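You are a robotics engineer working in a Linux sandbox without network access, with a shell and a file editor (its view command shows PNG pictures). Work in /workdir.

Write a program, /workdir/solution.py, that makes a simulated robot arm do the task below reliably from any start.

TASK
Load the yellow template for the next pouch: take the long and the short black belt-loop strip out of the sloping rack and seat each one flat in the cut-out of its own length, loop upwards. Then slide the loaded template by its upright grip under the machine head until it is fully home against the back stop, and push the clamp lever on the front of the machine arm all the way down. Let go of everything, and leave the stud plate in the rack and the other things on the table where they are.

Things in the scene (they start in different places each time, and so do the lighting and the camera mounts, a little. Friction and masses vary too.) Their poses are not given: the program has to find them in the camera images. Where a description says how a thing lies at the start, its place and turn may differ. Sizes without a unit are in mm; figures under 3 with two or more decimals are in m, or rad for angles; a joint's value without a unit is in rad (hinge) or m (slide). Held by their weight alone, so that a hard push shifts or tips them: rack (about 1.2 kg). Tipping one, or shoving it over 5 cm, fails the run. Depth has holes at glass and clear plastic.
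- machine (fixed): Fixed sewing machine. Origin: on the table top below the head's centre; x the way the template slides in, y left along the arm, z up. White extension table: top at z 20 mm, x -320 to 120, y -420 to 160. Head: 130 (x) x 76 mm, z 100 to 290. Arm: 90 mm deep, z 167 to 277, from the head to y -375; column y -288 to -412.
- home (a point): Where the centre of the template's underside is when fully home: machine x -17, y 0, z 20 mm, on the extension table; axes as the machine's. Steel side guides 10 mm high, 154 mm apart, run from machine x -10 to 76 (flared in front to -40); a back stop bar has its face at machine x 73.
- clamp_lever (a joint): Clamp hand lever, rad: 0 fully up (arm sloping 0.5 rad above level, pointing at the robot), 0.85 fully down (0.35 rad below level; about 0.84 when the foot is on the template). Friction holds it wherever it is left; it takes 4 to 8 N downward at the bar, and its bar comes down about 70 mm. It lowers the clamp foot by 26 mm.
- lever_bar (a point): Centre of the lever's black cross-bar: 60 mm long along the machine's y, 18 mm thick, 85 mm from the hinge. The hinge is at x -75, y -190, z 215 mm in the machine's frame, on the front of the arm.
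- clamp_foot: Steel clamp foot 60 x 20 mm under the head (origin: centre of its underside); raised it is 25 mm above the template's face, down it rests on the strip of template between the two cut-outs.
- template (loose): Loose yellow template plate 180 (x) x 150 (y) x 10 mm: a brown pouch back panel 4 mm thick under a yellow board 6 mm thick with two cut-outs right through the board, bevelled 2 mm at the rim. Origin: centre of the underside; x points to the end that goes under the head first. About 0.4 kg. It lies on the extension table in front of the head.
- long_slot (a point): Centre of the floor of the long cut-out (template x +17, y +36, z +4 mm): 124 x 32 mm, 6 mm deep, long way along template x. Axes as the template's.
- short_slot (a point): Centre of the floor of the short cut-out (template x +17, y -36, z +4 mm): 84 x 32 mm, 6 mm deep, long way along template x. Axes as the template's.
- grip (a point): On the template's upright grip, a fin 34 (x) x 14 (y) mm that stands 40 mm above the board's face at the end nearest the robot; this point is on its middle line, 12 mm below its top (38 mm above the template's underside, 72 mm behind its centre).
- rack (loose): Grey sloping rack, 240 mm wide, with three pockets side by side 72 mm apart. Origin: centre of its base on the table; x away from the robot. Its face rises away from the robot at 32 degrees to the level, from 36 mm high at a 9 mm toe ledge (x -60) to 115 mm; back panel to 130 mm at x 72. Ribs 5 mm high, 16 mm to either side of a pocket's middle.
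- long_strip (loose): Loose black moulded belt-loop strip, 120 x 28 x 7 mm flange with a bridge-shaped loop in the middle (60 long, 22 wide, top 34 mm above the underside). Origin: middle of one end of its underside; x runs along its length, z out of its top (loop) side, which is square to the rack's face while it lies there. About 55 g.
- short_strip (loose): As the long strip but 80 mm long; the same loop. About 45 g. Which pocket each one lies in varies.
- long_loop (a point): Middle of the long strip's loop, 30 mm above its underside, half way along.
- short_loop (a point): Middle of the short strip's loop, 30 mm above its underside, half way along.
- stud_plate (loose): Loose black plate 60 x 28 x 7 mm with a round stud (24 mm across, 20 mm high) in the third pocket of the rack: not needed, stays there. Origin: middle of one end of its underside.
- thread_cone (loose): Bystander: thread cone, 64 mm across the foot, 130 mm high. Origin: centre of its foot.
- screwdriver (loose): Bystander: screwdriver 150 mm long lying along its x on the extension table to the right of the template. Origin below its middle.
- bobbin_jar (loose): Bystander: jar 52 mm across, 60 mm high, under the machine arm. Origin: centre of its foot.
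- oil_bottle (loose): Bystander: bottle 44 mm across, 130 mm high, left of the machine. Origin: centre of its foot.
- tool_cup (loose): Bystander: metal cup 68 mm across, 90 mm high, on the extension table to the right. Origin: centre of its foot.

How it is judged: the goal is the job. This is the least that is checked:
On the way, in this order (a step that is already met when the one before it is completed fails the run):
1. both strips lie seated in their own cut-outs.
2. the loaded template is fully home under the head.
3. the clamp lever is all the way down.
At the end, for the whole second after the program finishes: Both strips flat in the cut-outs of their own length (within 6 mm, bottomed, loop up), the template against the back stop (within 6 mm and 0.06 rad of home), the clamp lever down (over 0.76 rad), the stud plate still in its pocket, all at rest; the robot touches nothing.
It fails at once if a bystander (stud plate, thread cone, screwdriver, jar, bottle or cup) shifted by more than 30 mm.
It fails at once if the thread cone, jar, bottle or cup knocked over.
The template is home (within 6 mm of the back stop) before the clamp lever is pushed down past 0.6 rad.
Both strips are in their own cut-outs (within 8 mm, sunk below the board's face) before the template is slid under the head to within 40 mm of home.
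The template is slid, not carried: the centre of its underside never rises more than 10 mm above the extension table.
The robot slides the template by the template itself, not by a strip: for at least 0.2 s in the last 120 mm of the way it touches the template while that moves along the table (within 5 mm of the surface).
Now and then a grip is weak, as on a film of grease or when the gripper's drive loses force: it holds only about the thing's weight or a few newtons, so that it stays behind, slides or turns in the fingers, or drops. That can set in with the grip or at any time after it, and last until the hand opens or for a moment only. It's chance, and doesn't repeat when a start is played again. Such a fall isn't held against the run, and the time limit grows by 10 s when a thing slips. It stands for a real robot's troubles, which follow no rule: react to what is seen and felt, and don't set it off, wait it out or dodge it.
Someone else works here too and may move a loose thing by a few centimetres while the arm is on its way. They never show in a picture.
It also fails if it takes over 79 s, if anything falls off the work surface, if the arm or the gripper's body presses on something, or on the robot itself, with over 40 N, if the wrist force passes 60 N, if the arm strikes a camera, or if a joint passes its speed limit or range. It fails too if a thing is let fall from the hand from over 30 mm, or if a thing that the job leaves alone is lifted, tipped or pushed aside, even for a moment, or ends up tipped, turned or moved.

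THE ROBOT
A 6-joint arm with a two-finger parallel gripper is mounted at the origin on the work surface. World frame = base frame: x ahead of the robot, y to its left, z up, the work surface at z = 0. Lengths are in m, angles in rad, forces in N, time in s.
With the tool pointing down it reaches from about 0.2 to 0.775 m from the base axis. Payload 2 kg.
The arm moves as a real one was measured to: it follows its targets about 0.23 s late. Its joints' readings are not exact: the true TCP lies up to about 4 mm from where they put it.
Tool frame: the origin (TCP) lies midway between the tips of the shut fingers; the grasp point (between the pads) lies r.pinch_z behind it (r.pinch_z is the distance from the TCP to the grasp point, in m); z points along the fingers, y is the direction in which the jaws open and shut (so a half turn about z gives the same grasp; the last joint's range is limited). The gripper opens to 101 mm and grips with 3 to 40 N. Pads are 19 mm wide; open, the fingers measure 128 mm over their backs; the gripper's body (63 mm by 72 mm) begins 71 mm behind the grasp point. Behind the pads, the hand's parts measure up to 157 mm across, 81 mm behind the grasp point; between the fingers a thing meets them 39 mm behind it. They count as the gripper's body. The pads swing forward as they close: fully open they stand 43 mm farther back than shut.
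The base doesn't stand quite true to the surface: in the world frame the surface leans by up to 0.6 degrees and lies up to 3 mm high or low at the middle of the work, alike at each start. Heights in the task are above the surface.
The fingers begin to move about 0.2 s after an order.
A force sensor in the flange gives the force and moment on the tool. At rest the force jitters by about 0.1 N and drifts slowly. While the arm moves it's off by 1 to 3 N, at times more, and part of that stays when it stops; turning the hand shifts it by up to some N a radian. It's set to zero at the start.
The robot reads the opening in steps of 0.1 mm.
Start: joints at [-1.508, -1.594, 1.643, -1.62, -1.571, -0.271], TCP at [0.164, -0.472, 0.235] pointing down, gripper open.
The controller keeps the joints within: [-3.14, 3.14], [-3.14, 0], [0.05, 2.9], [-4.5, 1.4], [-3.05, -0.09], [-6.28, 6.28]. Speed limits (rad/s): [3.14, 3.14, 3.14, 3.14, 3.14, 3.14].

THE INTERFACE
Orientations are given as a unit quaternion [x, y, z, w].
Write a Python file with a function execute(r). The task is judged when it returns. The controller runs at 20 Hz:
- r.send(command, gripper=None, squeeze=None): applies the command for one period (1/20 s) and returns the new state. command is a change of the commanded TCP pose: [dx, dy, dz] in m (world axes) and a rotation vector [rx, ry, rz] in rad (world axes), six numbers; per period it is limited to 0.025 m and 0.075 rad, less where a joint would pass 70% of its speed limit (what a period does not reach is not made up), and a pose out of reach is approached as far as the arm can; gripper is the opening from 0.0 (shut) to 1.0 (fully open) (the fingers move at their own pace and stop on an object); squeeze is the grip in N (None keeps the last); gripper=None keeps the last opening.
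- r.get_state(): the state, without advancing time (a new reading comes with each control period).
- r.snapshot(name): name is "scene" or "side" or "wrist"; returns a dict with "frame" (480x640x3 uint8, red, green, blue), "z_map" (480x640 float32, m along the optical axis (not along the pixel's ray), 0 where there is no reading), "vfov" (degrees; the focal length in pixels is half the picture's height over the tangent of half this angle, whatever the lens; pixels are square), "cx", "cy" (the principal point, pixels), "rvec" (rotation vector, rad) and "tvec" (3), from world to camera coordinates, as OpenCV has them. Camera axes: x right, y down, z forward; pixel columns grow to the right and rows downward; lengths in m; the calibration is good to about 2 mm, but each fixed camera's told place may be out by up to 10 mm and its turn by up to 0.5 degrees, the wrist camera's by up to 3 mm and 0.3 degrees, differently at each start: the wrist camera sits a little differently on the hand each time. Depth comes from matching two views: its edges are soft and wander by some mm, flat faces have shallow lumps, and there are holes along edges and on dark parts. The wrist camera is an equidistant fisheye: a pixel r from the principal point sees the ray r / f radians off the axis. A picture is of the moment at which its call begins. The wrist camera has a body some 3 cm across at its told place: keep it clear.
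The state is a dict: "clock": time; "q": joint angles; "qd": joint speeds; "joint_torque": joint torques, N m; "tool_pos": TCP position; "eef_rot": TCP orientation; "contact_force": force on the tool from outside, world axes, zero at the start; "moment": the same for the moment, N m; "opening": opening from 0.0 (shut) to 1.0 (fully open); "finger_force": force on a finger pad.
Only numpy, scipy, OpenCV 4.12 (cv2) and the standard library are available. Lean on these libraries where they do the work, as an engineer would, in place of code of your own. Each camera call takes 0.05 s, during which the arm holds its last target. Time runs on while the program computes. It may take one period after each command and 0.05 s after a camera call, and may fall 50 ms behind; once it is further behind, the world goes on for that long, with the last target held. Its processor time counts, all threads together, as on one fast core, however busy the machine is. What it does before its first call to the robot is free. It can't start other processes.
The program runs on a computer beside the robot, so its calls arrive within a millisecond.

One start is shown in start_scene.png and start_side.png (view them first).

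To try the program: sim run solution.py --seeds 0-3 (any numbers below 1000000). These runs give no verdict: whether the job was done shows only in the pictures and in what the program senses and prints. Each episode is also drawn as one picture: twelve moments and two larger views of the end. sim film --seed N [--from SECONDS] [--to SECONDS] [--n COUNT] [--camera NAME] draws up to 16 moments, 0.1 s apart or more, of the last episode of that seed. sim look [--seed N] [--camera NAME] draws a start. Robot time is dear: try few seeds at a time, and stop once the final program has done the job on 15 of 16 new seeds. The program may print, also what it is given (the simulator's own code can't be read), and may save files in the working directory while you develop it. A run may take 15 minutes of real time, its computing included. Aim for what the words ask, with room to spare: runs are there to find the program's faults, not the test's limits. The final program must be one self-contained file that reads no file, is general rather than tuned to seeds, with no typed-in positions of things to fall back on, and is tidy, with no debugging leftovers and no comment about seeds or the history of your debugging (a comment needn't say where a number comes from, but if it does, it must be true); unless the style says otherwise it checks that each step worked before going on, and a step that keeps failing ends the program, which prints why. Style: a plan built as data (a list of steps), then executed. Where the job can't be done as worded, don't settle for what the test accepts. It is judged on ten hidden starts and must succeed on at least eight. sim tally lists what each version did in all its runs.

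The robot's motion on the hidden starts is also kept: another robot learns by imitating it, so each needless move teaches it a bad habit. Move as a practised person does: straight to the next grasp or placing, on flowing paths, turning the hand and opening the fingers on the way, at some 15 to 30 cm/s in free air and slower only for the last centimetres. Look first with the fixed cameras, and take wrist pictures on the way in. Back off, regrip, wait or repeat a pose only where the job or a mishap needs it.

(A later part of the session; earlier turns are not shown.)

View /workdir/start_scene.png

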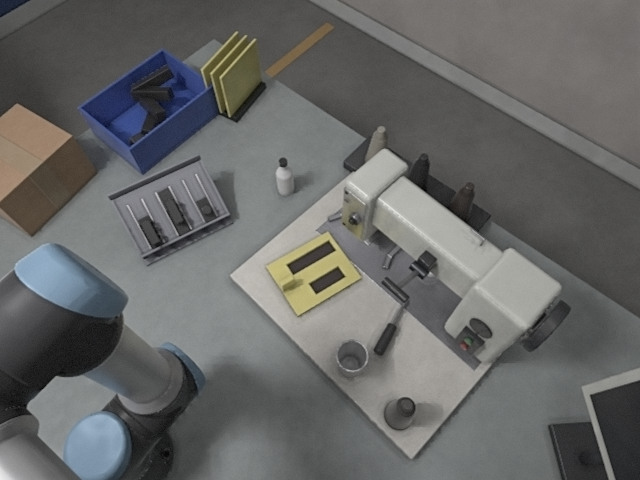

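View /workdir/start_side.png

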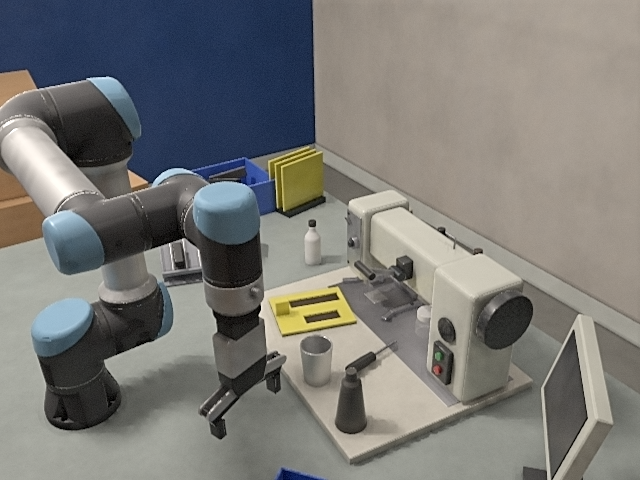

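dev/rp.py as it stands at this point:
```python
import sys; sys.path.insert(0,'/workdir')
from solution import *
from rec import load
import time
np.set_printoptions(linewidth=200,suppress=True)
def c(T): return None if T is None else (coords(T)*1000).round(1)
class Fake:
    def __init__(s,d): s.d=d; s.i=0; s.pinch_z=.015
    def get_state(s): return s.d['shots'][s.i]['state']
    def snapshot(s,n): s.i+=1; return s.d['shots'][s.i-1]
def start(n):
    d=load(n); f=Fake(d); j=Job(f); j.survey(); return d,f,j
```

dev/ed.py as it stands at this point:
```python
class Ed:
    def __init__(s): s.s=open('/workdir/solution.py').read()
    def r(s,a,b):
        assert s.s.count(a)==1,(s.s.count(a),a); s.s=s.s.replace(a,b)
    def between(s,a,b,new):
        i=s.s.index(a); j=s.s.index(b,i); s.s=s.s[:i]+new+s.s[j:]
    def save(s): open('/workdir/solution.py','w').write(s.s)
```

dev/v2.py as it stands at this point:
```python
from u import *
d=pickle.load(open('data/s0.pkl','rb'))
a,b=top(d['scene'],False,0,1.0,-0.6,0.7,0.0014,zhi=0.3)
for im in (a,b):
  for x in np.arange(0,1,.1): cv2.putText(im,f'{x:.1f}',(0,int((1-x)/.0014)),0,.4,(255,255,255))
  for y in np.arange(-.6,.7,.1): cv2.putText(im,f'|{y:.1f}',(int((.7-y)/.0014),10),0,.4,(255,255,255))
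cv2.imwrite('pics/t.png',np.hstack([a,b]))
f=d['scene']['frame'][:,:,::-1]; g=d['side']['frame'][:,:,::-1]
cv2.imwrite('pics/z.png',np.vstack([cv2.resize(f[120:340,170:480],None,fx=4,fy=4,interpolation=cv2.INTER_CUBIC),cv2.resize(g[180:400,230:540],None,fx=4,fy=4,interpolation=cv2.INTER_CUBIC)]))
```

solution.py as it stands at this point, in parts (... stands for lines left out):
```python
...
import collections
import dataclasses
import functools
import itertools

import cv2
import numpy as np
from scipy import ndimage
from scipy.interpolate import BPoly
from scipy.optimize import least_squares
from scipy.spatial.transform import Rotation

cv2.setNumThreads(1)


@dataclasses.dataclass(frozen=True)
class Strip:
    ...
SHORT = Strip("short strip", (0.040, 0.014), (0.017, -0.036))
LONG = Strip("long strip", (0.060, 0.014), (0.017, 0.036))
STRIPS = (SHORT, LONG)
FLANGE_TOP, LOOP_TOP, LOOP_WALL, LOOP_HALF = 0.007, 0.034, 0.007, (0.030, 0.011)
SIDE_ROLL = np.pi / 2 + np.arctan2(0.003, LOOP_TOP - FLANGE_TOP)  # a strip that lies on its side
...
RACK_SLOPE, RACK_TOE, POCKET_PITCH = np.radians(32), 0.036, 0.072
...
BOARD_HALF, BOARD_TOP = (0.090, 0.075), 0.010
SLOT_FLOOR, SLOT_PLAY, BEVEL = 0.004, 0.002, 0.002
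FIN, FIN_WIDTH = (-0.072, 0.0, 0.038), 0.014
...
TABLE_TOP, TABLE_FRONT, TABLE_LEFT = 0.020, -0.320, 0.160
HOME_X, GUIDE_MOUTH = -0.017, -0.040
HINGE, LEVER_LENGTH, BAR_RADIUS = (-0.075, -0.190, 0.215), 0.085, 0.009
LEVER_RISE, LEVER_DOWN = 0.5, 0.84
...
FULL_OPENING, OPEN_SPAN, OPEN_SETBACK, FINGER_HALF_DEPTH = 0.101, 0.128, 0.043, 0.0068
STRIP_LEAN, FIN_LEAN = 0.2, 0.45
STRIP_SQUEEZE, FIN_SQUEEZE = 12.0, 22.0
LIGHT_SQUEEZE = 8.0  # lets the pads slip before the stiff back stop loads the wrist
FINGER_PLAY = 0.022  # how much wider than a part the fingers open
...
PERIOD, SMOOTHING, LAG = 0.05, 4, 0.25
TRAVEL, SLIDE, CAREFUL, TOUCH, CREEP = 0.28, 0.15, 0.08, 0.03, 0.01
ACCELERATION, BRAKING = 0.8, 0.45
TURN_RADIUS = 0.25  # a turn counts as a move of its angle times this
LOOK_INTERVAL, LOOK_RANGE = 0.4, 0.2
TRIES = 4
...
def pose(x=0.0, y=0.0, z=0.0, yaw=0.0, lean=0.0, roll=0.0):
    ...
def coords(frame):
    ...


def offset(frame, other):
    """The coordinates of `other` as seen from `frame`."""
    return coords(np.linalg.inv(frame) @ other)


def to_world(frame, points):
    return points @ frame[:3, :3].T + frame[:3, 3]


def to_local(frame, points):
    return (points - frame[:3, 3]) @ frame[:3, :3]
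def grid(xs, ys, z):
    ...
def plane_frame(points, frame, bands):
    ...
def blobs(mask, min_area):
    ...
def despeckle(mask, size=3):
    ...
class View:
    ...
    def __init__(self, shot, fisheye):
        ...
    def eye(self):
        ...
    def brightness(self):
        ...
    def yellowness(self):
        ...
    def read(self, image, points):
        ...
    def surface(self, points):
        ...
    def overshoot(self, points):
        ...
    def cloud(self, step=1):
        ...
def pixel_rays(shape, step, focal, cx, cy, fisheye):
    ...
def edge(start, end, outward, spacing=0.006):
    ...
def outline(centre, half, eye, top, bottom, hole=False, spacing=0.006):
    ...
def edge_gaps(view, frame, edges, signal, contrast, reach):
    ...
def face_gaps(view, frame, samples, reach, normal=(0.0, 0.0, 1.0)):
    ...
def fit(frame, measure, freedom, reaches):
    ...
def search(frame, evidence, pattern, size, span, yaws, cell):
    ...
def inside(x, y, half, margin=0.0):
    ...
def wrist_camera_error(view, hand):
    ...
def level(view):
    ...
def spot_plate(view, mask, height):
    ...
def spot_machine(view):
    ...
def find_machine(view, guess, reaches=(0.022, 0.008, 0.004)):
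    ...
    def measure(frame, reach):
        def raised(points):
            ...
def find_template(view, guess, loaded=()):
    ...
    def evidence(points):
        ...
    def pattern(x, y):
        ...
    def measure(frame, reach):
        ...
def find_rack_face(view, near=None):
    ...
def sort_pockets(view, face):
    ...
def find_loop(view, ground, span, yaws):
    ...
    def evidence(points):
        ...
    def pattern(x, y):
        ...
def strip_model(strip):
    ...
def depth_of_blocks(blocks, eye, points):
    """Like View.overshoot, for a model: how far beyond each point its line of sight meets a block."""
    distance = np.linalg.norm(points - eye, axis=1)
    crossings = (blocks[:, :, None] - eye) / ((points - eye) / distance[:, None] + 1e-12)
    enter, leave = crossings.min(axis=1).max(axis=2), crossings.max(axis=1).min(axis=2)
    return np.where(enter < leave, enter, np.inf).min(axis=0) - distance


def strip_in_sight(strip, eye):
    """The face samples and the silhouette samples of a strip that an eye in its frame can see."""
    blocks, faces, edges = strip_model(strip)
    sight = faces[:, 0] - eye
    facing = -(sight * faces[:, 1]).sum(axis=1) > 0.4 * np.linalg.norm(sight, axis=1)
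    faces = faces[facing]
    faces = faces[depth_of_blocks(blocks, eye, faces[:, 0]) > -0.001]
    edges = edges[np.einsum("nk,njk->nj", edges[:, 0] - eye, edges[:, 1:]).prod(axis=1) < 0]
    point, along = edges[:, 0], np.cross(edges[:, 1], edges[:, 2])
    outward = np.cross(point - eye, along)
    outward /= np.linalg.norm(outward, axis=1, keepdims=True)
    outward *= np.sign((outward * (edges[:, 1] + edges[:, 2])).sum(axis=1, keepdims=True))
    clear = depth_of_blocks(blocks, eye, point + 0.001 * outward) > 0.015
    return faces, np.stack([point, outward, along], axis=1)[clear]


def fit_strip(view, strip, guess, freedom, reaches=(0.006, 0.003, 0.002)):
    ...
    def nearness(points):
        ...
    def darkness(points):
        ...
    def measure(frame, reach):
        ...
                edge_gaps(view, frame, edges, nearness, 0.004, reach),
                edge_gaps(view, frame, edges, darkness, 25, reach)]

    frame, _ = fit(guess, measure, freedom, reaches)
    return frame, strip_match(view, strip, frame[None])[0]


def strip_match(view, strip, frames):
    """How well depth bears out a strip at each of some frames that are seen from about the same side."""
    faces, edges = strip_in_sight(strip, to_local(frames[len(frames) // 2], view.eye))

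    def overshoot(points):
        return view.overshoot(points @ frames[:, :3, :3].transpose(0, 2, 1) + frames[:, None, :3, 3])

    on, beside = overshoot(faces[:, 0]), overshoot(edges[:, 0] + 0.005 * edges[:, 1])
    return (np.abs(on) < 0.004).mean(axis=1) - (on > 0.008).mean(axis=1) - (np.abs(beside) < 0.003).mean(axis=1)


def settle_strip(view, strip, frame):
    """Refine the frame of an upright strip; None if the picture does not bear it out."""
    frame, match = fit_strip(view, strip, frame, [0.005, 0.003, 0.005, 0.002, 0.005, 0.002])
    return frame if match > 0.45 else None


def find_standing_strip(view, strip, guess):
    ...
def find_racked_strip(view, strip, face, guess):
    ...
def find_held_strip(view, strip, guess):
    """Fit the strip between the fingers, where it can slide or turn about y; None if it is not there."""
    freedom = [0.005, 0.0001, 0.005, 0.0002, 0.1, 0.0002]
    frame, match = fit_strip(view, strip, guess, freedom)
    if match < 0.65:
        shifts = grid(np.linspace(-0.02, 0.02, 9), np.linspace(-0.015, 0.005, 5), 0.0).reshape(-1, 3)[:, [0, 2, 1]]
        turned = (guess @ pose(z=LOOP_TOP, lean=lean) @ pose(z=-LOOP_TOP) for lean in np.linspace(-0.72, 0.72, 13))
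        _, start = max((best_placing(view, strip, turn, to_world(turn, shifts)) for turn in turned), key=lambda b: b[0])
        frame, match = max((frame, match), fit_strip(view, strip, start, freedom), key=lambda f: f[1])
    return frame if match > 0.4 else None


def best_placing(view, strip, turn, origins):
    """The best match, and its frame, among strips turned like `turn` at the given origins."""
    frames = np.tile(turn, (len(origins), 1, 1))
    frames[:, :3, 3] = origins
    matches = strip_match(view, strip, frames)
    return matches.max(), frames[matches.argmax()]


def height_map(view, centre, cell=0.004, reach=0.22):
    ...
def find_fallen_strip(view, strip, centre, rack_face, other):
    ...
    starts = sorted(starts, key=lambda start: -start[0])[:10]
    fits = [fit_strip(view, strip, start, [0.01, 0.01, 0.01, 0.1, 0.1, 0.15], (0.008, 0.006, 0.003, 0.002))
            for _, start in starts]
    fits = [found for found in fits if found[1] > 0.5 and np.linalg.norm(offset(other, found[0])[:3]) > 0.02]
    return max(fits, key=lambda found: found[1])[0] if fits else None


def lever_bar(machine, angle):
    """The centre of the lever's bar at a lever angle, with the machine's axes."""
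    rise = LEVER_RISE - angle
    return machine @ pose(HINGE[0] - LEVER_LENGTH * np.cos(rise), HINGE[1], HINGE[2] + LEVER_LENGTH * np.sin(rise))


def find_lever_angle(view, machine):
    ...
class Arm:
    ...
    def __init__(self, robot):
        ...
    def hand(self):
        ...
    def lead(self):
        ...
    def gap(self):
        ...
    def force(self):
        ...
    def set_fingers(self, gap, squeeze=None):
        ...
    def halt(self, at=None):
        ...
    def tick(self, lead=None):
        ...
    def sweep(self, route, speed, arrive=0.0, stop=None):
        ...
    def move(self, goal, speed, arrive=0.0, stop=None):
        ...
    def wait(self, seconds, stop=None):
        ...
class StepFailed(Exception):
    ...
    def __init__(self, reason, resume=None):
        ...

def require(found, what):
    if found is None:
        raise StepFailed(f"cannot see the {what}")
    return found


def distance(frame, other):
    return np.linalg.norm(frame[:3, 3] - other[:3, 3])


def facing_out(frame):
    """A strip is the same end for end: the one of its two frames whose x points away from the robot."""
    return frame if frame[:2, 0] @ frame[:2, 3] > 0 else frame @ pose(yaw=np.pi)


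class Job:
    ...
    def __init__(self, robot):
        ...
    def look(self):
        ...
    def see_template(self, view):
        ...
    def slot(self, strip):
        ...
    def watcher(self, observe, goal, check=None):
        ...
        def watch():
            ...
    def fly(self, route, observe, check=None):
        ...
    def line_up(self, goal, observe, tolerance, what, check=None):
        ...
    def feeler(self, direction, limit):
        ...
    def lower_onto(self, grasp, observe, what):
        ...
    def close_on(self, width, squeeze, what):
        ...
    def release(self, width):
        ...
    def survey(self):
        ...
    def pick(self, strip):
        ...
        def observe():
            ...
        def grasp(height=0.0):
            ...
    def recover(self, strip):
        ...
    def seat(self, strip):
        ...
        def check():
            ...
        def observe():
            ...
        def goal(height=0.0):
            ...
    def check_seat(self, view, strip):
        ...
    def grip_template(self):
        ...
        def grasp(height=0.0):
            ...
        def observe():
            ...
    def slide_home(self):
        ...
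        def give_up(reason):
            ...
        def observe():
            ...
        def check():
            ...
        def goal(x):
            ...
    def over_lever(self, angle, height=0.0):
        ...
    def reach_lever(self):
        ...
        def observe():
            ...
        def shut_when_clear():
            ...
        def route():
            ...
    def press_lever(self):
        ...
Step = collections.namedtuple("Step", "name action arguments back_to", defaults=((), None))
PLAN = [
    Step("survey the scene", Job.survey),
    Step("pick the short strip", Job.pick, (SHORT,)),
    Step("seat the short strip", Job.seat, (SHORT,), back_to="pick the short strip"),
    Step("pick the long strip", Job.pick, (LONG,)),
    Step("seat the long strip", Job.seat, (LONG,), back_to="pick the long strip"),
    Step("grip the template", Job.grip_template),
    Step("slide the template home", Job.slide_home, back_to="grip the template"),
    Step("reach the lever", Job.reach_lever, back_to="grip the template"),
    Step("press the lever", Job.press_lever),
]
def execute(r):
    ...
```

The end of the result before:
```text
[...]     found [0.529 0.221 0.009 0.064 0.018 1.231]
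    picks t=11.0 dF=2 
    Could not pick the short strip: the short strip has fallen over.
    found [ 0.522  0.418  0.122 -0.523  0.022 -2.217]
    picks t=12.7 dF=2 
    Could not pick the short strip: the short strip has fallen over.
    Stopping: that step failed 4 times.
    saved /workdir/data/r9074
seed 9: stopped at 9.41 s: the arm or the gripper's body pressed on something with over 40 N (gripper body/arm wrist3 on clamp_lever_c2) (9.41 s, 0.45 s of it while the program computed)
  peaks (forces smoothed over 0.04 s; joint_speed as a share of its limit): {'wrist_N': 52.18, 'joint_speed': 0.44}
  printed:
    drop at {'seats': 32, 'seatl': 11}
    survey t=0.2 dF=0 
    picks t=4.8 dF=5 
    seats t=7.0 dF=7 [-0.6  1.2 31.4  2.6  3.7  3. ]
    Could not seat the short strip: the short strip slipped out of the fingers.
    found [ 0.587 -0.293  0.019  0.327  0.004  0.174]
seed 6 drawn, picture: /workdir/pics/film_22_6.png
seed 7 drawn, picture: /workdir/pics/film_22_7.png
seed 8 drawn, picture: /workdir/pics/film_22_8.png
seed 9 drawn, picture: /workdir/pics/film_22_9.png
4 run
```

```bash
cd /workdir; cat > dev/t7.py <<'E'
from rp import *
out=[]
for n in sys.argv[1:]:
    d=load(n); sh=[(i,s) for i,s in enumerate(d['shots']) if s['state']['opening']>.8 and i>1][:3]
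    row=[]
    for i,s in sh:
        im=s['frame'][...,::-1].copy(); cv2.putText(im,f"{n} {i} {s['state']['clock']:.1f}",(2,14),0,.5,(0,0,255)); row.append(im)
    out.append(np.hstack(row+[row[0]*0]*(3-len(row))))
cv2.imwrite('pics/z.png',np.vstack(out))
E
python3 dev/t7.py r1840 r3398 r9074
```

View /workdir/pics/z.png

View /workdir/pics/film_22_9.png

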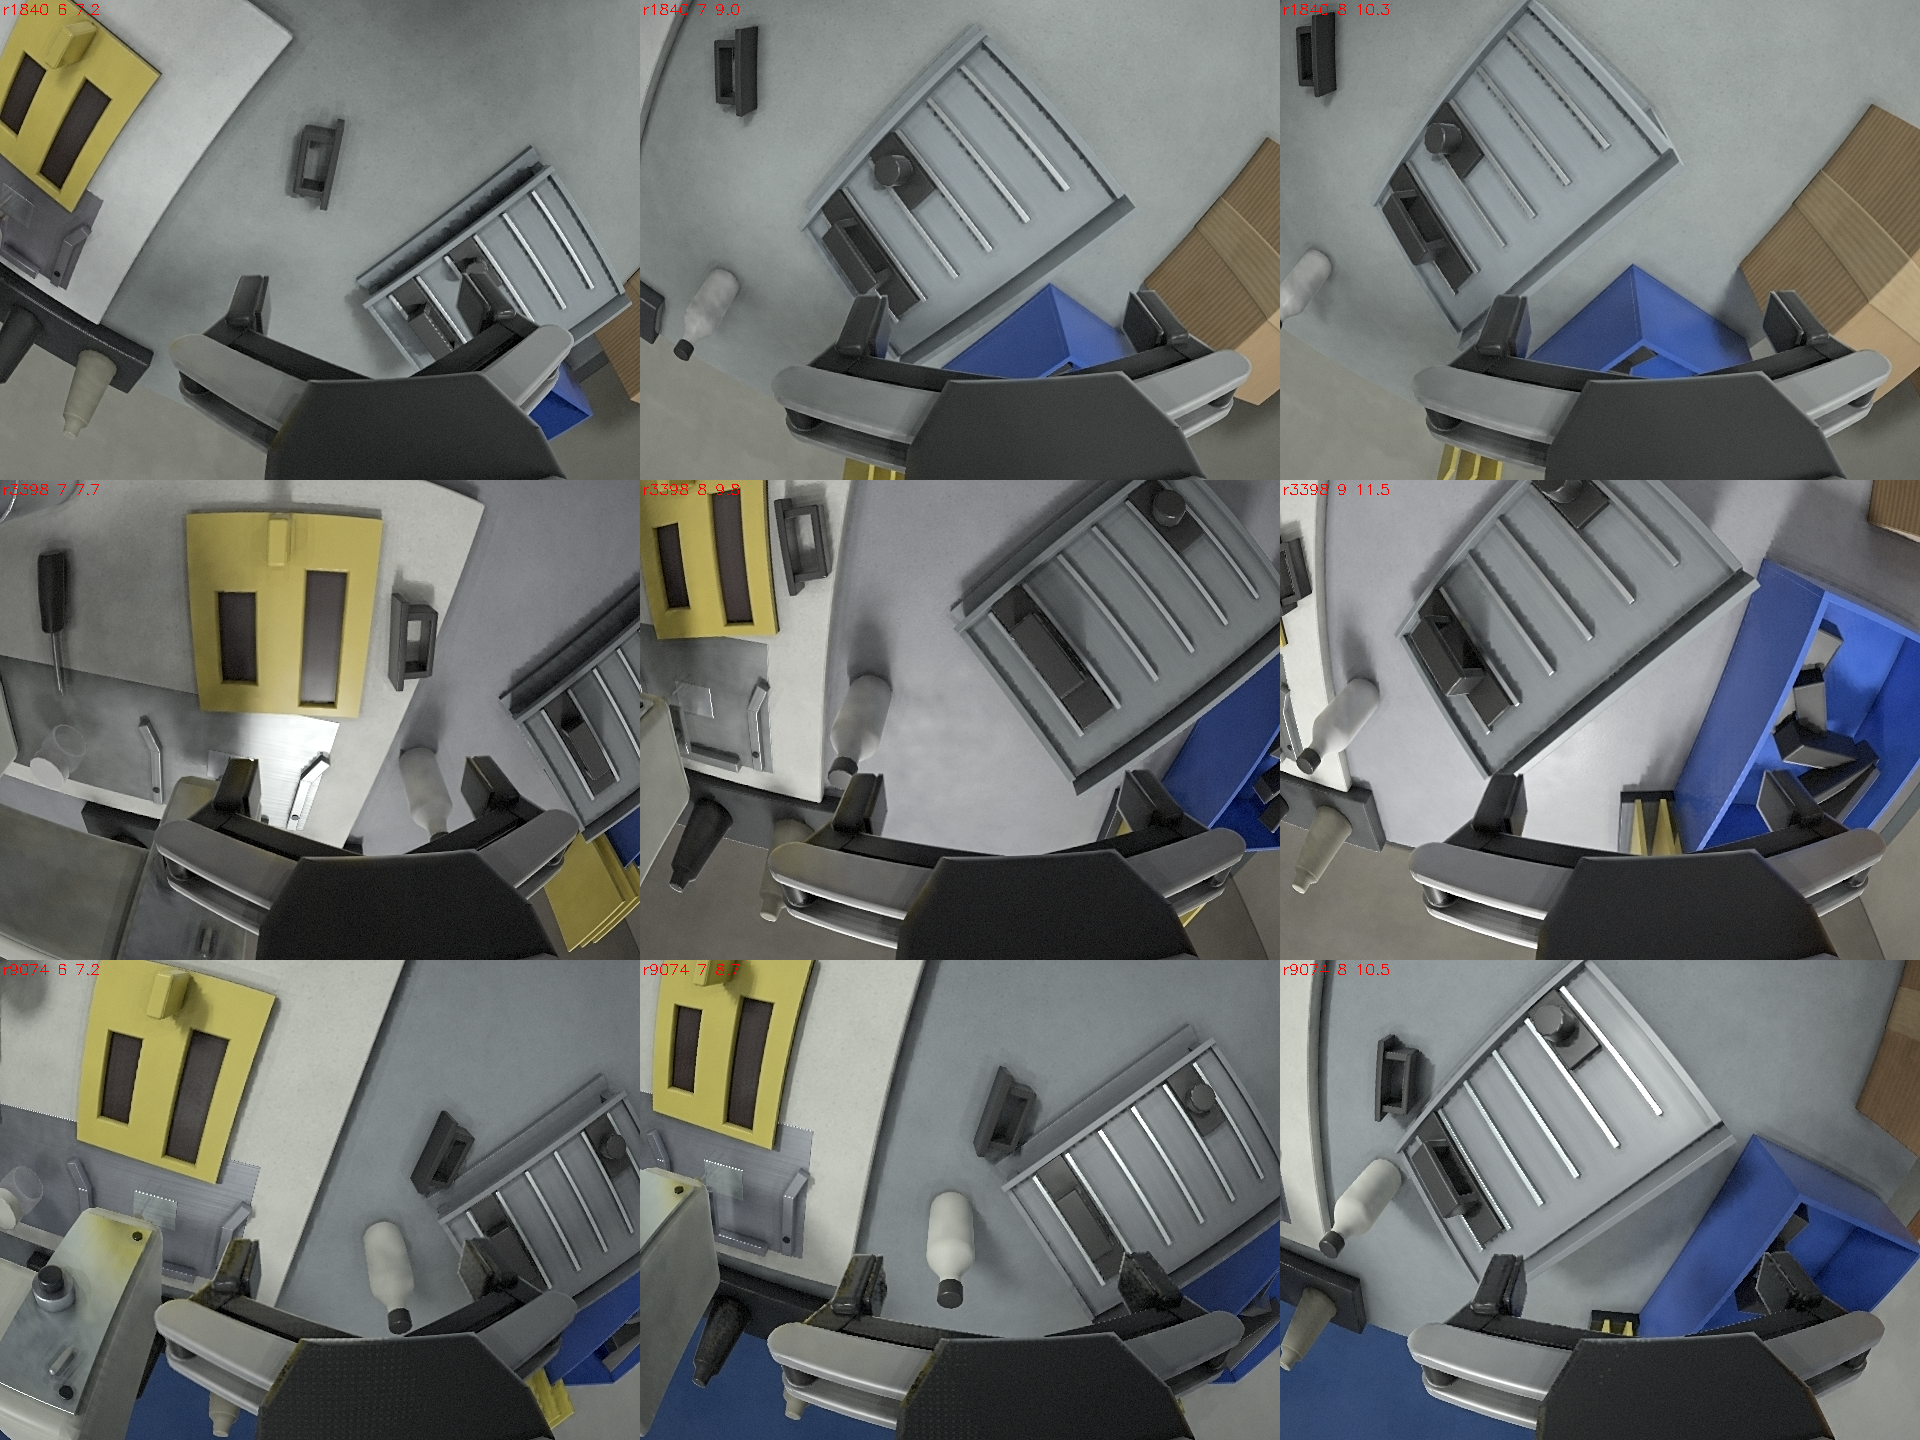

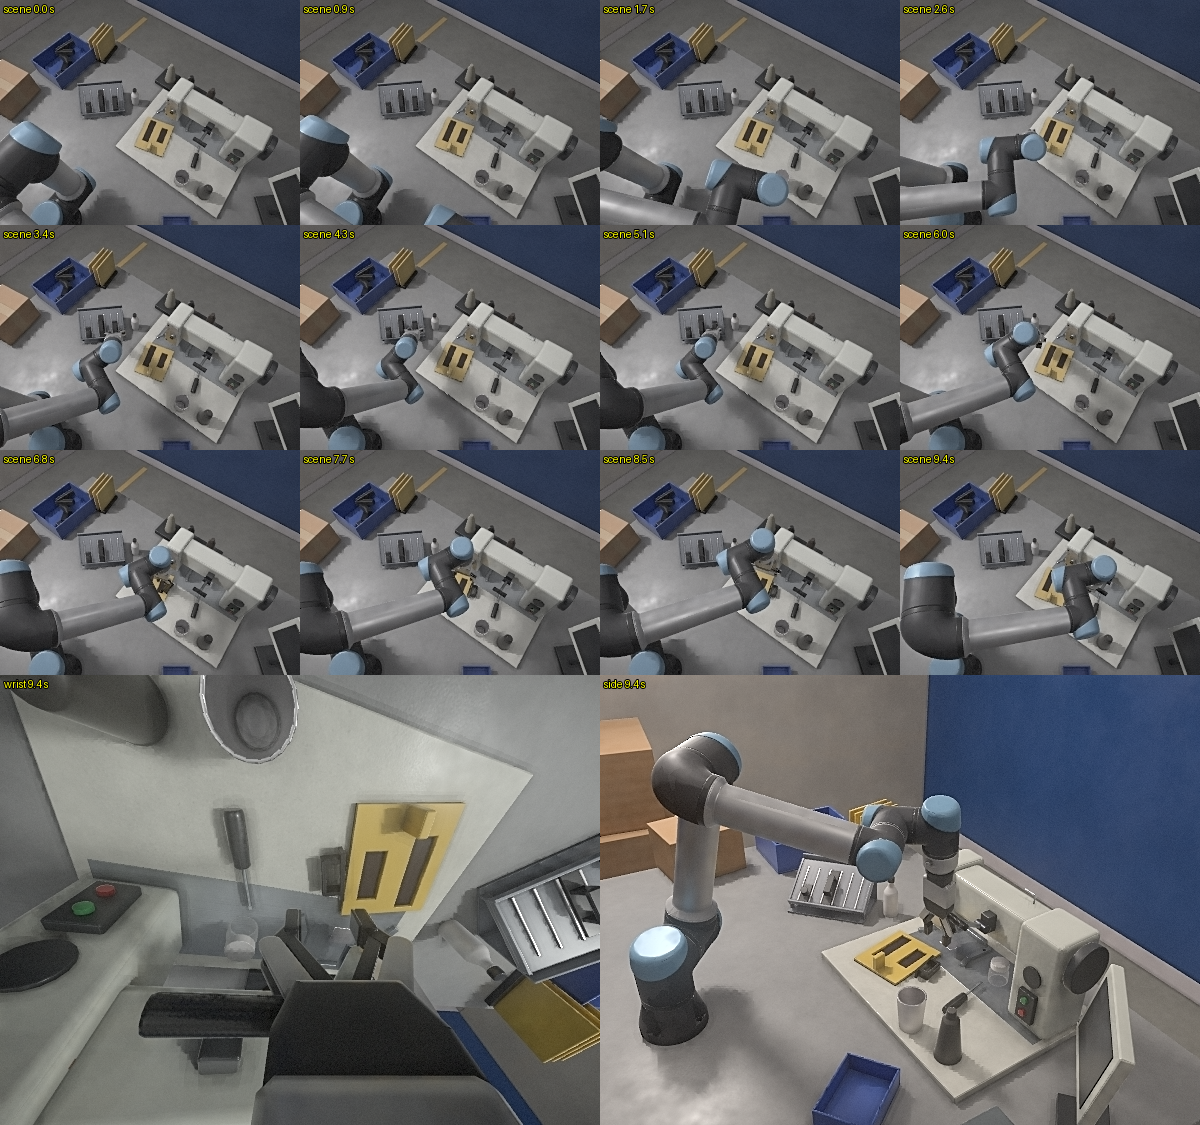

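```bash
cd /workdir; cat > dev/t8.py <<'E'
from rp import *
def proj(v,P):
    l=to_local(v.frame,P); r=np.hypot(l[:,0],l[:,1]); return l[:,:2]*(np.arctan2(r,l[:,2])/r*v.focal)[:,None]+v.centre
def feats(v,strip,T):
    faces,edges=strip_in_sight(strip,to_local(T,v.eye)); W=lambda p:to_world(T,p)[None]
    on=v.overshoot(W(faces[:,0]))[0]; b=v.read(v.brightness,W(faces[:,0]))[0]
    i=v.read(v.brightness,W(edges[:,0]-.002*edges[:,1]))[0]; o=v.read(v.brightness,W(edges[:,0]+.002*edges[:,1]))[0]
    return np.round([np.mean(np.abs(on)<.004),np.mean(np.abs(on)<.002),np.mean(on>.008),np.mean(np.isnan(on)),np.nanmedian(b)/np.median(v.brightness),np.mean(o>1.25*i)],2)
out=[]
for n,idx,guess in (('r1840',6,(.42,.21)),('r3398',7,(.53,.08)),('r9074',6,(.534,.19))):
    d,f,j=start(n); f.i=idx; v,H=j.look(); strip=SHORT
    centre=H[:3,3]; cells=height_map(v,centre); heights=cells[...,2]
    heights = heights[tuple(ndimage.distance_transform_edt(np.isnan(heights), return_indices=True)[1])]
    raised = (ndimage.white_tophat(heights, 11) > 0.013) & np.isfinite(cells[..., 2])
    tops = cells[raised & (np.indices(raised.shape).sum(axis=0) % 2 == 0)]
    b=v.read(v.brightness,tops[None])[0]/np.median(v.brightness); print(len(tops),(b<.7).sum(),np.median(v.brightness)); tops=tops[b<.7]
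    rests = ((0.0, (0, 0, LOOP_TOP)), (np.pi, (0, 0, 0)),(SIDE_ROLL, (0, strip.half[1], FLANGE_TOP / 2)), (-SIDE_ROLL, (0, -strip.half[1], FLANGE_TOP / 2)))
    starts=[]
    for (roll, top), yaw in itertools.product(rests, np.arange(0, np.pi, np.pi / 12)):
        turn = pose(yaw=yaw, roll=roll); starts.append(best_placing(v, strip, turn, tops - turn[:3, :3] @ top))
    im=v.rgb[...,::-1].copy()
    for u in proj(v,tops).astype(int): cv2.circle(im,tuple(map(int,u)),0,(0,255,0))
    for k,(m,s) in enumerate(sorted(starts,key=lambda s:-s[0])[:8]):
        T,mm=fit_strip(v, strip, s, [0.01, 0.01, 0.01, 0.1, 0.1, 0.15], (0.008, 0.006, 0.003, 0.002)); print(round(m,2),round(mm,2),c(T),feats(v,strip,T))
        if k==0:
            for u in proj(v,to_world(T,strip_model(strip)[2][:,0])).round().astype(int): cv2.circle(im,tuple(map(int,u)),0,(0,0,255))
    out.append(im)
cv2.imwrite('pics/z.png',np.hstack(out))
E
python3 dev/t8.py
```

View /workdir/pics/z.png

```text
244 124 124.63631
0.54 0.6 [ 463.5  164.    18.1  514.7   12.9 1666.8] [0.92 0.8  0.   0.05 0.53 0.74]
0.36 0.7 [  478.8   136.7    12.    528.2    25.  -1278.9] [0.88 0.79 0.05 0.02 0.53 0.33]
0.27 0.53 [  358.5   372.1    74.8  -110.5     2.6 -2598.1] [0.89 0.74 0.06 0.04 1.16 0.19]
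0.18 0.61 [ 358.6  372.    74.8 3026.6   -4.4 2619.9] [0.89 0.76 0.06 0.04 1.16 0.19]
0.16 0.67 [ 357.7  353.4   46.6 -112.6  -25.  -887.3] [0.95 0.91 0.02 0.   1.12 0.27]
0.15 0.56 [ 359.8  349.2   43.7  -50.4   26.7 -896. ] [0.98 0.84 0.02 0.   1.13 0.17]
0.15 0.67 [ 356.8  351.3   45.5 3015.5   36.2  899.6] [0.98 0.86 0.02 0.   1.14 0.26]
0.14 0.63 [ 360.1  355.1   47.3  -73.4   33.2 -891.7] [0.98 0.86 0.02 0.   1.12 0.2 ]
310 49 106.33525
0.21 0.62 [ 542.4  120.6   32.8  238.4   26.6 1358.3] [0.76 0.53 0.08 0.05 0.61 0.51]
0.15 0.52 [ 542.7  120.9   32.4  228.2   34.6 1376.5] [0.73 0.54 0.08 0.05 0.61 0.5 ]
0.06 0.56 [  550.2    88.2    38.7   254.4     2.  -1672.6] [0.91 0.89 0.   0.09 0.62 0.9 ]
0.05 0.13 [538.7  92.8  18.   -7.1  12.7  67.8] [0.52 0.42 0.33 0.   0.85 0.24]
0.04 0.04 [ 514.7  108.    16.  1599.   -44.4  230.7] [0.51 0.42 0.4  0.   1.12 0.17]
0.04 0.01 [ 543.6  105.4   15.4  260.6  -53.6 -138.9] [0.34 0.25 0.29 0.04 0.67 0.43]
0.04 0.55 [  550.1    88.2    38.7   254.4     1.3 -1673.8] [0.91 0.89 0.   0.09 0.62 0.9 ]
0.03 -0.13 [ 520.2  113.1   14.3 1232.1  -39.   335.9] [0.37 0.25 0.43 0.   0.93 0.16]
442 154 113.24753
0.48 0.36 [ 542.5  223.4   12.    53.    37.  1401.2] [0.66 0.56 0.08 0.   0.41 0.59]
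0.38 0.75 [  533.9   189.5    18.2    50.8    -5.6 -1672.1] [0.98 0.84 0.   0.   0.4  0.77]
0.32 0.53 [ 531.6  222.6   12.7   63.4  -12.9 1363.1] [0.79 0.6  0.11 0.01 0.4  0.38]
0.19 0.26 [ 532.7  194.    -4.    58.1    6.9 -232.9] [0.58 0.48 0.19 0.   0.43 0.06]
0.19 0.29 [ 524.3  186.4   -3.1 2857.   -17.1  177.5] [0.64 0.53 0.24 0.   0.53 0.18]
0.17 0.1 [ 528.4  199.7   -5.5  499.   -80.  -166. ] [0.41 0.26 0.21 0.01 0.42 0.29]
0.16 0.47 [  542.6   223.2    11.4 -3103.7    11.3 -1484.3] [0.64 0.54 0.07 0.   0.41 0.57]
0.15 0.54 [ 568.   261.6   54.2 2430.1  307.7 2646.1] [0.72 0.56 0.07 0.03 0.76 0.2 ]
```

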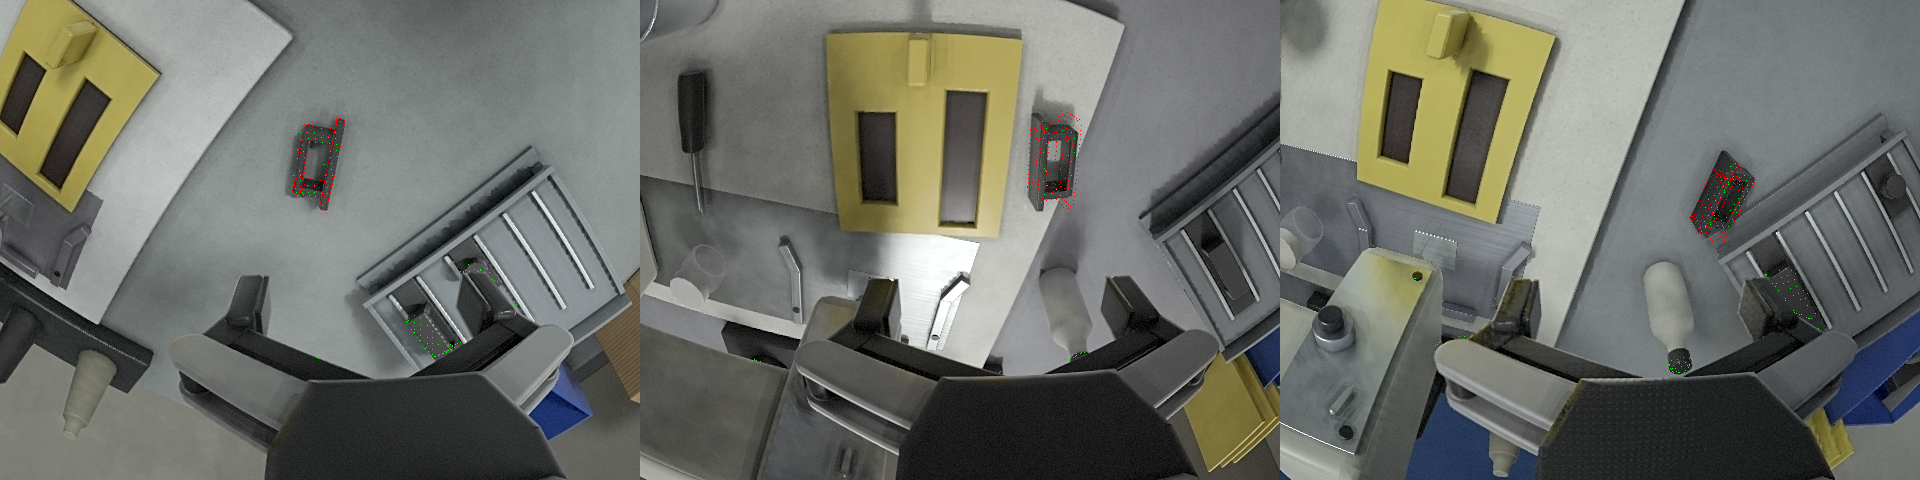

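```bash
cd /workdir/dev; python3 - <<'E'
from ed import Ed
e=Ed()
e.r('from scipy.spatial.transform','from scipy.spatial import cKDTree\nfrom scipy.spatial.transform')
e.r('''def strip_in_sight(strip, eye):
    """The face samples and the silhouette samples of a strip that an eye in its frame can see."""''','''def strip_in_sight(strip, eye, step=0.015):
    """The face samples that an eye in the strip's frame sees, and the edge samples with a depth step behind."""''')
e.r('point + 0.001 * outward) > 0.015','point + 0.001 * outward) > step')
e.between('def strip_match','def settle_strip','''def place_all(frames, points):
    return points @ frames[:, :3, :3].transpose(0, 2, 1) + frames[:, None, :3, 3]


def strip_match(view, strip, frames):
    """How well depth bears out a strip at each of some frames that are seen from about the same side."""
    faces, edges = strip_in_sight(strip, to_local(frames[len(frames) // 2], view.eye))
    on = view.overshoot(place_all(frames, faces[:, 0]))
    beside = view.overshoot(place_all(frames, edges[:, 0] + 0.005 * edges[:, 1]))
    return (np.abs(on) < 0.004).mean(axis=1) - (on > 0.008).mean(axis=1) - (np.abs(beside) < 0.003).mean(axis=1)


def strip_likeness(view, strip, frames):
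    """Like strip_match, but it also asks for a dark outline, which tells a strip from other things."""
    faces, edges = strip_in_sight(strip, to_local(frames[len(frames) // 2], view.eye), step=1.0)
    on = view.overshoot(place_all(frames, faces[::3, 0]))
    inner, outer = (view.read(view.brightness, place_all(frames, edges[:, 0] + side * edges[:, 1]))
                    for side in (-0.0025, 0.0025))
    return (np.abs(on) < 0.005).mean(axis=1) * (outer > 1.25 * inner).mean(axis=1)


def best_placing(rate, turn, origins):
    """The best rating, and its frame, among frames turned like `turn` at the given origins."""
    frames = np.tile(turn, (len(origins), 1, 1))
    frames[:, :3, 3] = origins
    ratings = rate(frames)
    return ratings.max(), frames[ratings.argmax()]


def underhang(strip, frame):
    """How far a strip turned like `frame` reaches below its own origin."""
    corners = np.array([corner for block in strip_model(strip)[0] for corner in itertools.product(*block.T)])
    return -(corners @ frame[2, :3]).min()


''')
e.r('''        _, start = max((best_placing(view, strip, turn, to_world(turn, shifts)) for turn in turned), key=lambda b: b[0])
''','''        rate = functools.partial(strip_match, view, strip)
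        _, start = max((best_placing(rate, turn, to_world(turn, shifts)) for turn in turned), key=lambda b: b[0])
''')
e.between('def best_placing(view','def lever_bar','''def dark_lumps(view, centre, cell=0.004, reach=0.18):
    """Dark things that stand out from the ground round `centre`, each as the points of the ground under it."""
    ticks = np.arange(-reach, reach, cell)
    cells = grid(centre[0] + ticks, centre[1] + ticks, np.nan)
    points = view.cloud().reshape(-1, 3)
    points = points[(np.abs(points[:, :2] - centre[:2]) < reach - cell).all(axis=1) & (points[:, 2] < 0.14)]
    index = np.rint((points[:, :2] - cells[0, 0, :2]) / cell).astype(int)
    np.fmax.at(cells[..., 2], tuple(index.T), points[:, 2])
    dark = view.read(view.brightness, np.nan_to_num(cells)) < 0.75 * np.median(view.brightness)
    unseen = np.isnan(cells[..., 2])
    heights = cells[..., 2][tuple(ndimage.distance_transform_edt(unseen, return_indices=True)[1])]
    ground = ndimage.grey_opening(heights, 12)
    cells[..., 2] = ground
    lumps = ndimage.binary_dilation(dark & ~unseen & (heights > ground + 0.011))
    return [cells[lump] for lump in blobs(lumps, 60)]


def find_fallen_strip(view, strip, centre, rack_face, other):
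    """Search round `centre` for a strip lying any way up, on the level or on the rack; None if not seen."""
    rate = functools.partial(strip_likeness, view, strip)
    best = 0.45, None
    for lump in dark_lumps(view, centre):
        middle = np.median(lump, axis=0)
        if inside(*(to_local(rack_face, middle)[:2] - [0.07, 0]), (0.075, 0.12)):
            ground = rack_face @ pose(z=0.002)
        else:
            ground = pose(z=middle[2])
        spots = to_local(ground, lump[::1 + len(lump) // 250]) * [1, 1, 0]
        starts = []
        for roll, yaw in itertools.product((0, SIDE_ROLL, -SIDE_ROLL, np.pi), np.arange(0, np.pi, np.pi / 16)):
            rest = pose(yaw=yaw, roll=roll)
            origins = spots + [0, 0, underhang(strip, rest)]
            starts.append(best_placing(rate, ground @ rest, to_world(ground, origins)))
        for _, start in sorted(starts, key=lambda start: -start[0])[:6]:
            frame, _ = fit_strip(view, strip, start, [0.01, 0.01, 0.01, 0.1, 0.1, 0.15], (0.008, 0.005, 0.003, 0.002))
            lying = np.linalg.inv(ground) @ frame
            sunk = lying[2, 3] - underhang(strip, lying) < -0.012
            likeness = rate(frame[None])[0]
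            print("   cand", round(likeness, 2), coords(frame).round(3), round(lying[2, 3] - underhang(strip, lying), 4))
            if likeness > best[0] and not sunk and distance(frame, other) > 0.025:
                best = likeness, frame
    return best[1]


''')
e.r('''def distance(frame, other):
    return np.linalg.norm(frame[:3, 3] - other[:3, 3])


''','')
e.r('''def to_world(frame''','''def distance(frame, other):
    return np.linalg.norm(frame[:3, 3] - other[:3, 3])


def to_world(frame''')
e.save()
E
cd ..; cat > dev/t9.py <<'E'
from rp import *
for n,idx,guess in (('r1840',6,(.42,.21)),('r1840',7,(.42,.21)),('r3398',7,(.55,-.12)),('r3398',7,(.55,.08)),('r3398',8,(.55,.15)),('r9074',6,(.534,.19)),('r9074',8,(.534,.29))):
    d,f,j=start(n); f.i=idx; v,H=j.look(); t0=time.time()
    print(n,idx,c(find_fallen_strip(v,SHORT,np.array([*guess,0]),j.rack_face,j.strips[LONG])),round(time.time()-t0,2))
E
python3 dev/t9.py
```

```text
   cand 0.7 [0.464 0.164 0.018 0.515 0.012 1.669] -0.0015
   cand 0.41 [ 0.479  0.137  0.012  0.536  0.025 -1.288] -0.0069
   cand 0.36 [ 0.479  0.137  0.012  0.527  0.026 -1.281] -0.007
   cand 0.7 [0.464 0.164 0.018 0.515 0.014 1.667] -0.0016
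   cand 0.7 [0.464 0.164 0.018 0.515 0.013 1.669] -0.0016
   cand 0.33 [ 0.479  0.137  0.012  0.525  0.025 -1.28 ] -0.0069
   cand 0.39 [ 0.515  0.338  0.066  1.481  0.56  -0.003] 0.0016
   cand 0.13 [0.512 0.337 0.104 1.471 0.552 3.136] 0.0019
   cand 0.26 [ 0.512  0.337  0.104 -1.666 -0.557 -3.131] 0.0019
   cand 0.4 [ 0.515  0.332  0.062 -1.664 -0.556 -0.012] 0.0014
   cand 0.13 [0.512 0.337 0.105 1.472 0.558 3.138] 0.0019
   cand 0.36 [0.516 0.348 0.072 1.477 0.553 0.007] 0.0018
   cand 0.11 [ 0.456  0.321  0.043  3.089  0.051 -0.831] -0.0116
   cand 0.09 [ 0.455  0.31   0.043  2.836  0.083 -0.438] -0.0019
   cand 0.06 [ 0.458  0.309  0.044  2.633  0.104 -0.53 ] -0.0023
   cand 0.02 [0.429 0.316 0.061 2.876 0.049 1.078] -0.0014
   cand 0.05 [0.421 0.294 0.055 2.493 0.183 1.185] 0.0026
   cand 0.02 [0.424 0.325 0.067 2.549 0.299 1.049] 0.0006
r1840 6 [ 463.5  164.1   18.2  514.7   12.4 1668.9] 1.04
   cand 0.94 [0.462 0.166 0.017 0.526 0.013 1.686] -0.0035
   cand 0.94 [0.462 0.166 0.017 0.526 0.014 1.686] -0.0035
   cand 0.49 [ 0.487  0.143  0.01   0.508  0.034 -1.282] -0.0104
   cand 0.41 [ 0.471  0.133  0.011  0.543  0.014 -1.429] -0.0091
   cand 0.94 [0.462 0.166 0.017 0.526 0.014 1.685] -0.0035
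   cand 0.17 [0.468 0.156 0.009 0.543 0.068 0.012] 0.0001
   cand 0.69 [0.516 0.349 0.071 1.467 0.565 0.023] 0.0
   cand 0.44 [ 0.509  0.324  0.095  1.478  0.564 -3.141] 0.0003
   cand 0.69 [0.516 0.35  0.071 1.469 0.564 0.022] 0.0
   cand 0.68 [ 0.516  0.35   0.071 -1.679 -0.565 -0.025] 0.0001
   cand 0.33 [ 0.507  0.324  0.095 -1.801 -0.561  3.064] 0.0003
   cand 0.37 [0.51  0.341 0.106 1.496 0.562 3.13 ] 0.0007
   cand 0.17 [ 0.446  0.339  0.051 -1.68  -0.551  0.063] -0.0072
   cand 0.14 [ 0.429  0.329  0.044 -2.285 -0.606 -0.603] -0.0158
   cand 0.14 [ 0.441  0.322  0.049  1.466  0.543 -0.117] -0.0012
   cand 0.02 [ 0.432  0.321  0.062 -2.293 -0.405  1.395] -0.0043
   cand 0.12 [ 0.434  0.336  0.051  2.044  0.526 -0.064] -0.0104
   cand 0.02 [ 0.437  0.334  0.072 -2.016 -0.72  -1.547] -0.0065
r1840 7 [ 461.7  165.9   17.3  526.    13.3 1686. ] 1.1
   cand 0.33 [ 0.55  -0.214  0.035  3.011 -0.042 -1.568] -0.0064
   cand 0.25 [ 0.548 -0.215  0.044 -0.089 -0.095  1.839] -0.004
   cand 0.46 [ 0.564 -0.213  0.037 -0.06  -0.089  2.025] -0.0165
   cand 0.13 [ 0.548 -0.241  0.043  2.89  -0.151  1.914] -0.0087
   cand 0.07 [ 0.535 -0.243  0.049 -0.093  0.038 -2.218] -0.0075
   cand 0.14 [ 0.549 -0.212  0.031  2.667 -0.138 -1.22 ] -0.013
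r3398 7 None 0.44
   cand 0.96 [ 0.55   0.088  0.039  0.255  0.001 -1.674] -0.001
   cand 0.96 [ 0.55   0.088  0.039  0.254  0.001 -1.673] -0.001
   cand 0.44 [0.542 0.121 0.033 0.243 0.028 1.358] -0.007
   cand 0.44 [0.542 0.121 0.033 0.237 0.03  1.361] -0.0071
   cand 0.44 [0.542 0.121 0.033 0.243 0.025 1.359] -0.007
   cand 0.96 [ 0.55   0.088  0.039  0.254  0.001 -1.673] -0.001
r3398 7 [  550.2    88.2    38.7   254.6     1.4 -1673.8] 0.35
   cand 0.87 [ 0.549  0.089  0.038  0.229  0.018 -1.692] -0.0011
   cand 0.36 [0.541 0.124 0.038 0.209 0.008 1.476] -0.0
   cand 0.88 [ 0.549  0.089  0.038  0.228  0.018 -1.69 ] -0.0011
   cand 0.87 [ 0.549  0.089  0.038  0.229  0.018 -1.693] -0.0011
   cand 0.27 [0.531 0.121 0.038 0.244 0.034 1.501] -0.0005
   cand 0.3 [ 0.533  0.121  0.037  0.167 -0.093  1.534] -0.0037
   cand 0.66 [0.591 0.315 0.071 0.965 0.563 0.058] -0.0049
   cand 0.33 [0.573 0.292 0.093 0.971 0.572 3.13 ] -0.0043
   cand 0.66 [0.591 0.315 0.071 0.965 0.562 0.058] -0.0049
   cand 0.31 [ 0.587  0.312  0.109  0.963  0.566 -3.081] -0.0039
   cand 0.7 [ 0.591  0.315  0.071 -2.177 -0.562 -0.058] -0.0048
   cand 0.67 [ 0.573  0.292  0.093 -2.171 -0.572 -3.131] -0.0043
r3398 8 [  548.7    89.4    37.7   228.1    17.8 -1689.6] 0.63
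   cand 0.82 [ 0.534  0.189  0.018  0.051 -0.004 -1.672] -0.006
   cand 0.82 [ 0.534  0.189  0.018  0.051 -0.007 -1.672] -0.0062
   cand 0.39 [ 0.531  0.223  0.013  0.061 -0.012  1.37 ] -0.0106
   cand 0.18 [0.536 0.2   0.013 0.046 0.028 0.134] 0.0003
   cand 0.52 [0.542 0.223 0.013 0.053 0.043 1.397] -0.0115
   cand 0.8 [ 0.534  0.19   0.018 -3.09   0.003  1.671] -0.006
   cand 0.0 [ 0.666  0.194  0.041  0.724  0.541 -1.561] 0.0018
   cand 0.0 [ 0.673  0.198  0.044  0.712  0.543 -1.814] 0.0033
   cand 0.0 [ 0.675  0.2    0.029  0.733  0.078 -1.611] 0.0047
   cand 0.0 [ 0.652  0.189  0.026  1.338  0.176 -1.758] -0.0029
   cand 0.01 [ 0.645  0.189  0.034  2.369 -0.202 -1.996] -0.0024
   cand 0.0 [ 0.636  0.209  0.03   2.022  0.112 -1.914] -0.0018
   cand 0.19 [0.444 0.355 0.062 1.036 0.614 0.212] -0.0075
   cand 0.19 [ 0.444  0.355  0.062 -2.104 -0.607 -0.209] -0.0074
   cand 0.05 [ 0.435  0.332  0.06  -2.434 -0.376  1.221] -0.0104
   cand 0.04 [ 0.429  0.331  0.055 -2.613 -0.635  1.306] -0.0133
   cand 0.08 [ 0.427  0.346  0.049 -2.683 -0.421 -0.259] -0.007
   cand 0.11 [ 0.429  0.352  0.053 -2.66  -0.446 -0.371] -0.0064
r9074 6 [  533.9   189.5    18.2    51.     -4.4 -1672.3] 0.94
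   cand 0.74 [ 0.531  0.191  0.016  0.049  0.006 -1.674] -0.0019
   cand 0.77 [ 0.531  0.191  0.016 -3.093 -0.007  1.674] -0.0019
   cand 0.29 [0.529 0.221 0.009 0.061 0.012 1.224] -0.0077
   cand 0.34 [0.522 0.221 0.009 0.063 0.014 1.228] -0.008
   cand 0.74 [ 0.531  0.191  0.016  0.049  0.006 -1.675] -0.0019
   cand 0.74 [ 0.531  0.191  0.016  0.05   0.007 -1.679] -0.0019
   cand 0.31 [0.559 0.296 0.077 1.063 0.549 1.562] -0.0069
   cand 0.74 [0.575 0.301 0.07  1.056 0.561 0.014] -0.0061
   cand 0.13 [0.571 0.314 0.097 1.152 0.406 1.404] -0.0055
   cand 0.24 [ 0.56   0.296  0.077 -2.099 -0.529 -1.601] -0.0076
   cand 0.71 [ 0.575  0.301  0.07  -2.094 -0.564 -0.024] -0.0065
   cand 0.74 [0.575 0.301 0.07  1.054 0.562 0.014] -0.0062
   cand 0.03 [ 0.66   0.201  0.039  2.678 -0.037  2.922] -0.0022
   cand 0.06 [ 0.669  0.197  0.021  2.674 -0.298  0.102] 0.0034
   cand 0.0 [ 0.647  0.189  0.043  1.529  0.075 -2.905] 0.0006
   cand 0.02 [ 0.645  0.211  0.002  0.926 -0.031  0.417] -0.01
   cand 0.0 [ 0.659  0.203  0.035  0.353 -0.194 -2.779] -0.0105
   cand 0.01 [ 0.647  0.184  0.048  2.661 -0.584  2.024] 0.0065
r9074 8 [  531.    191.1    15.8 -3093.     -7.3  1673.8] 1.09
```

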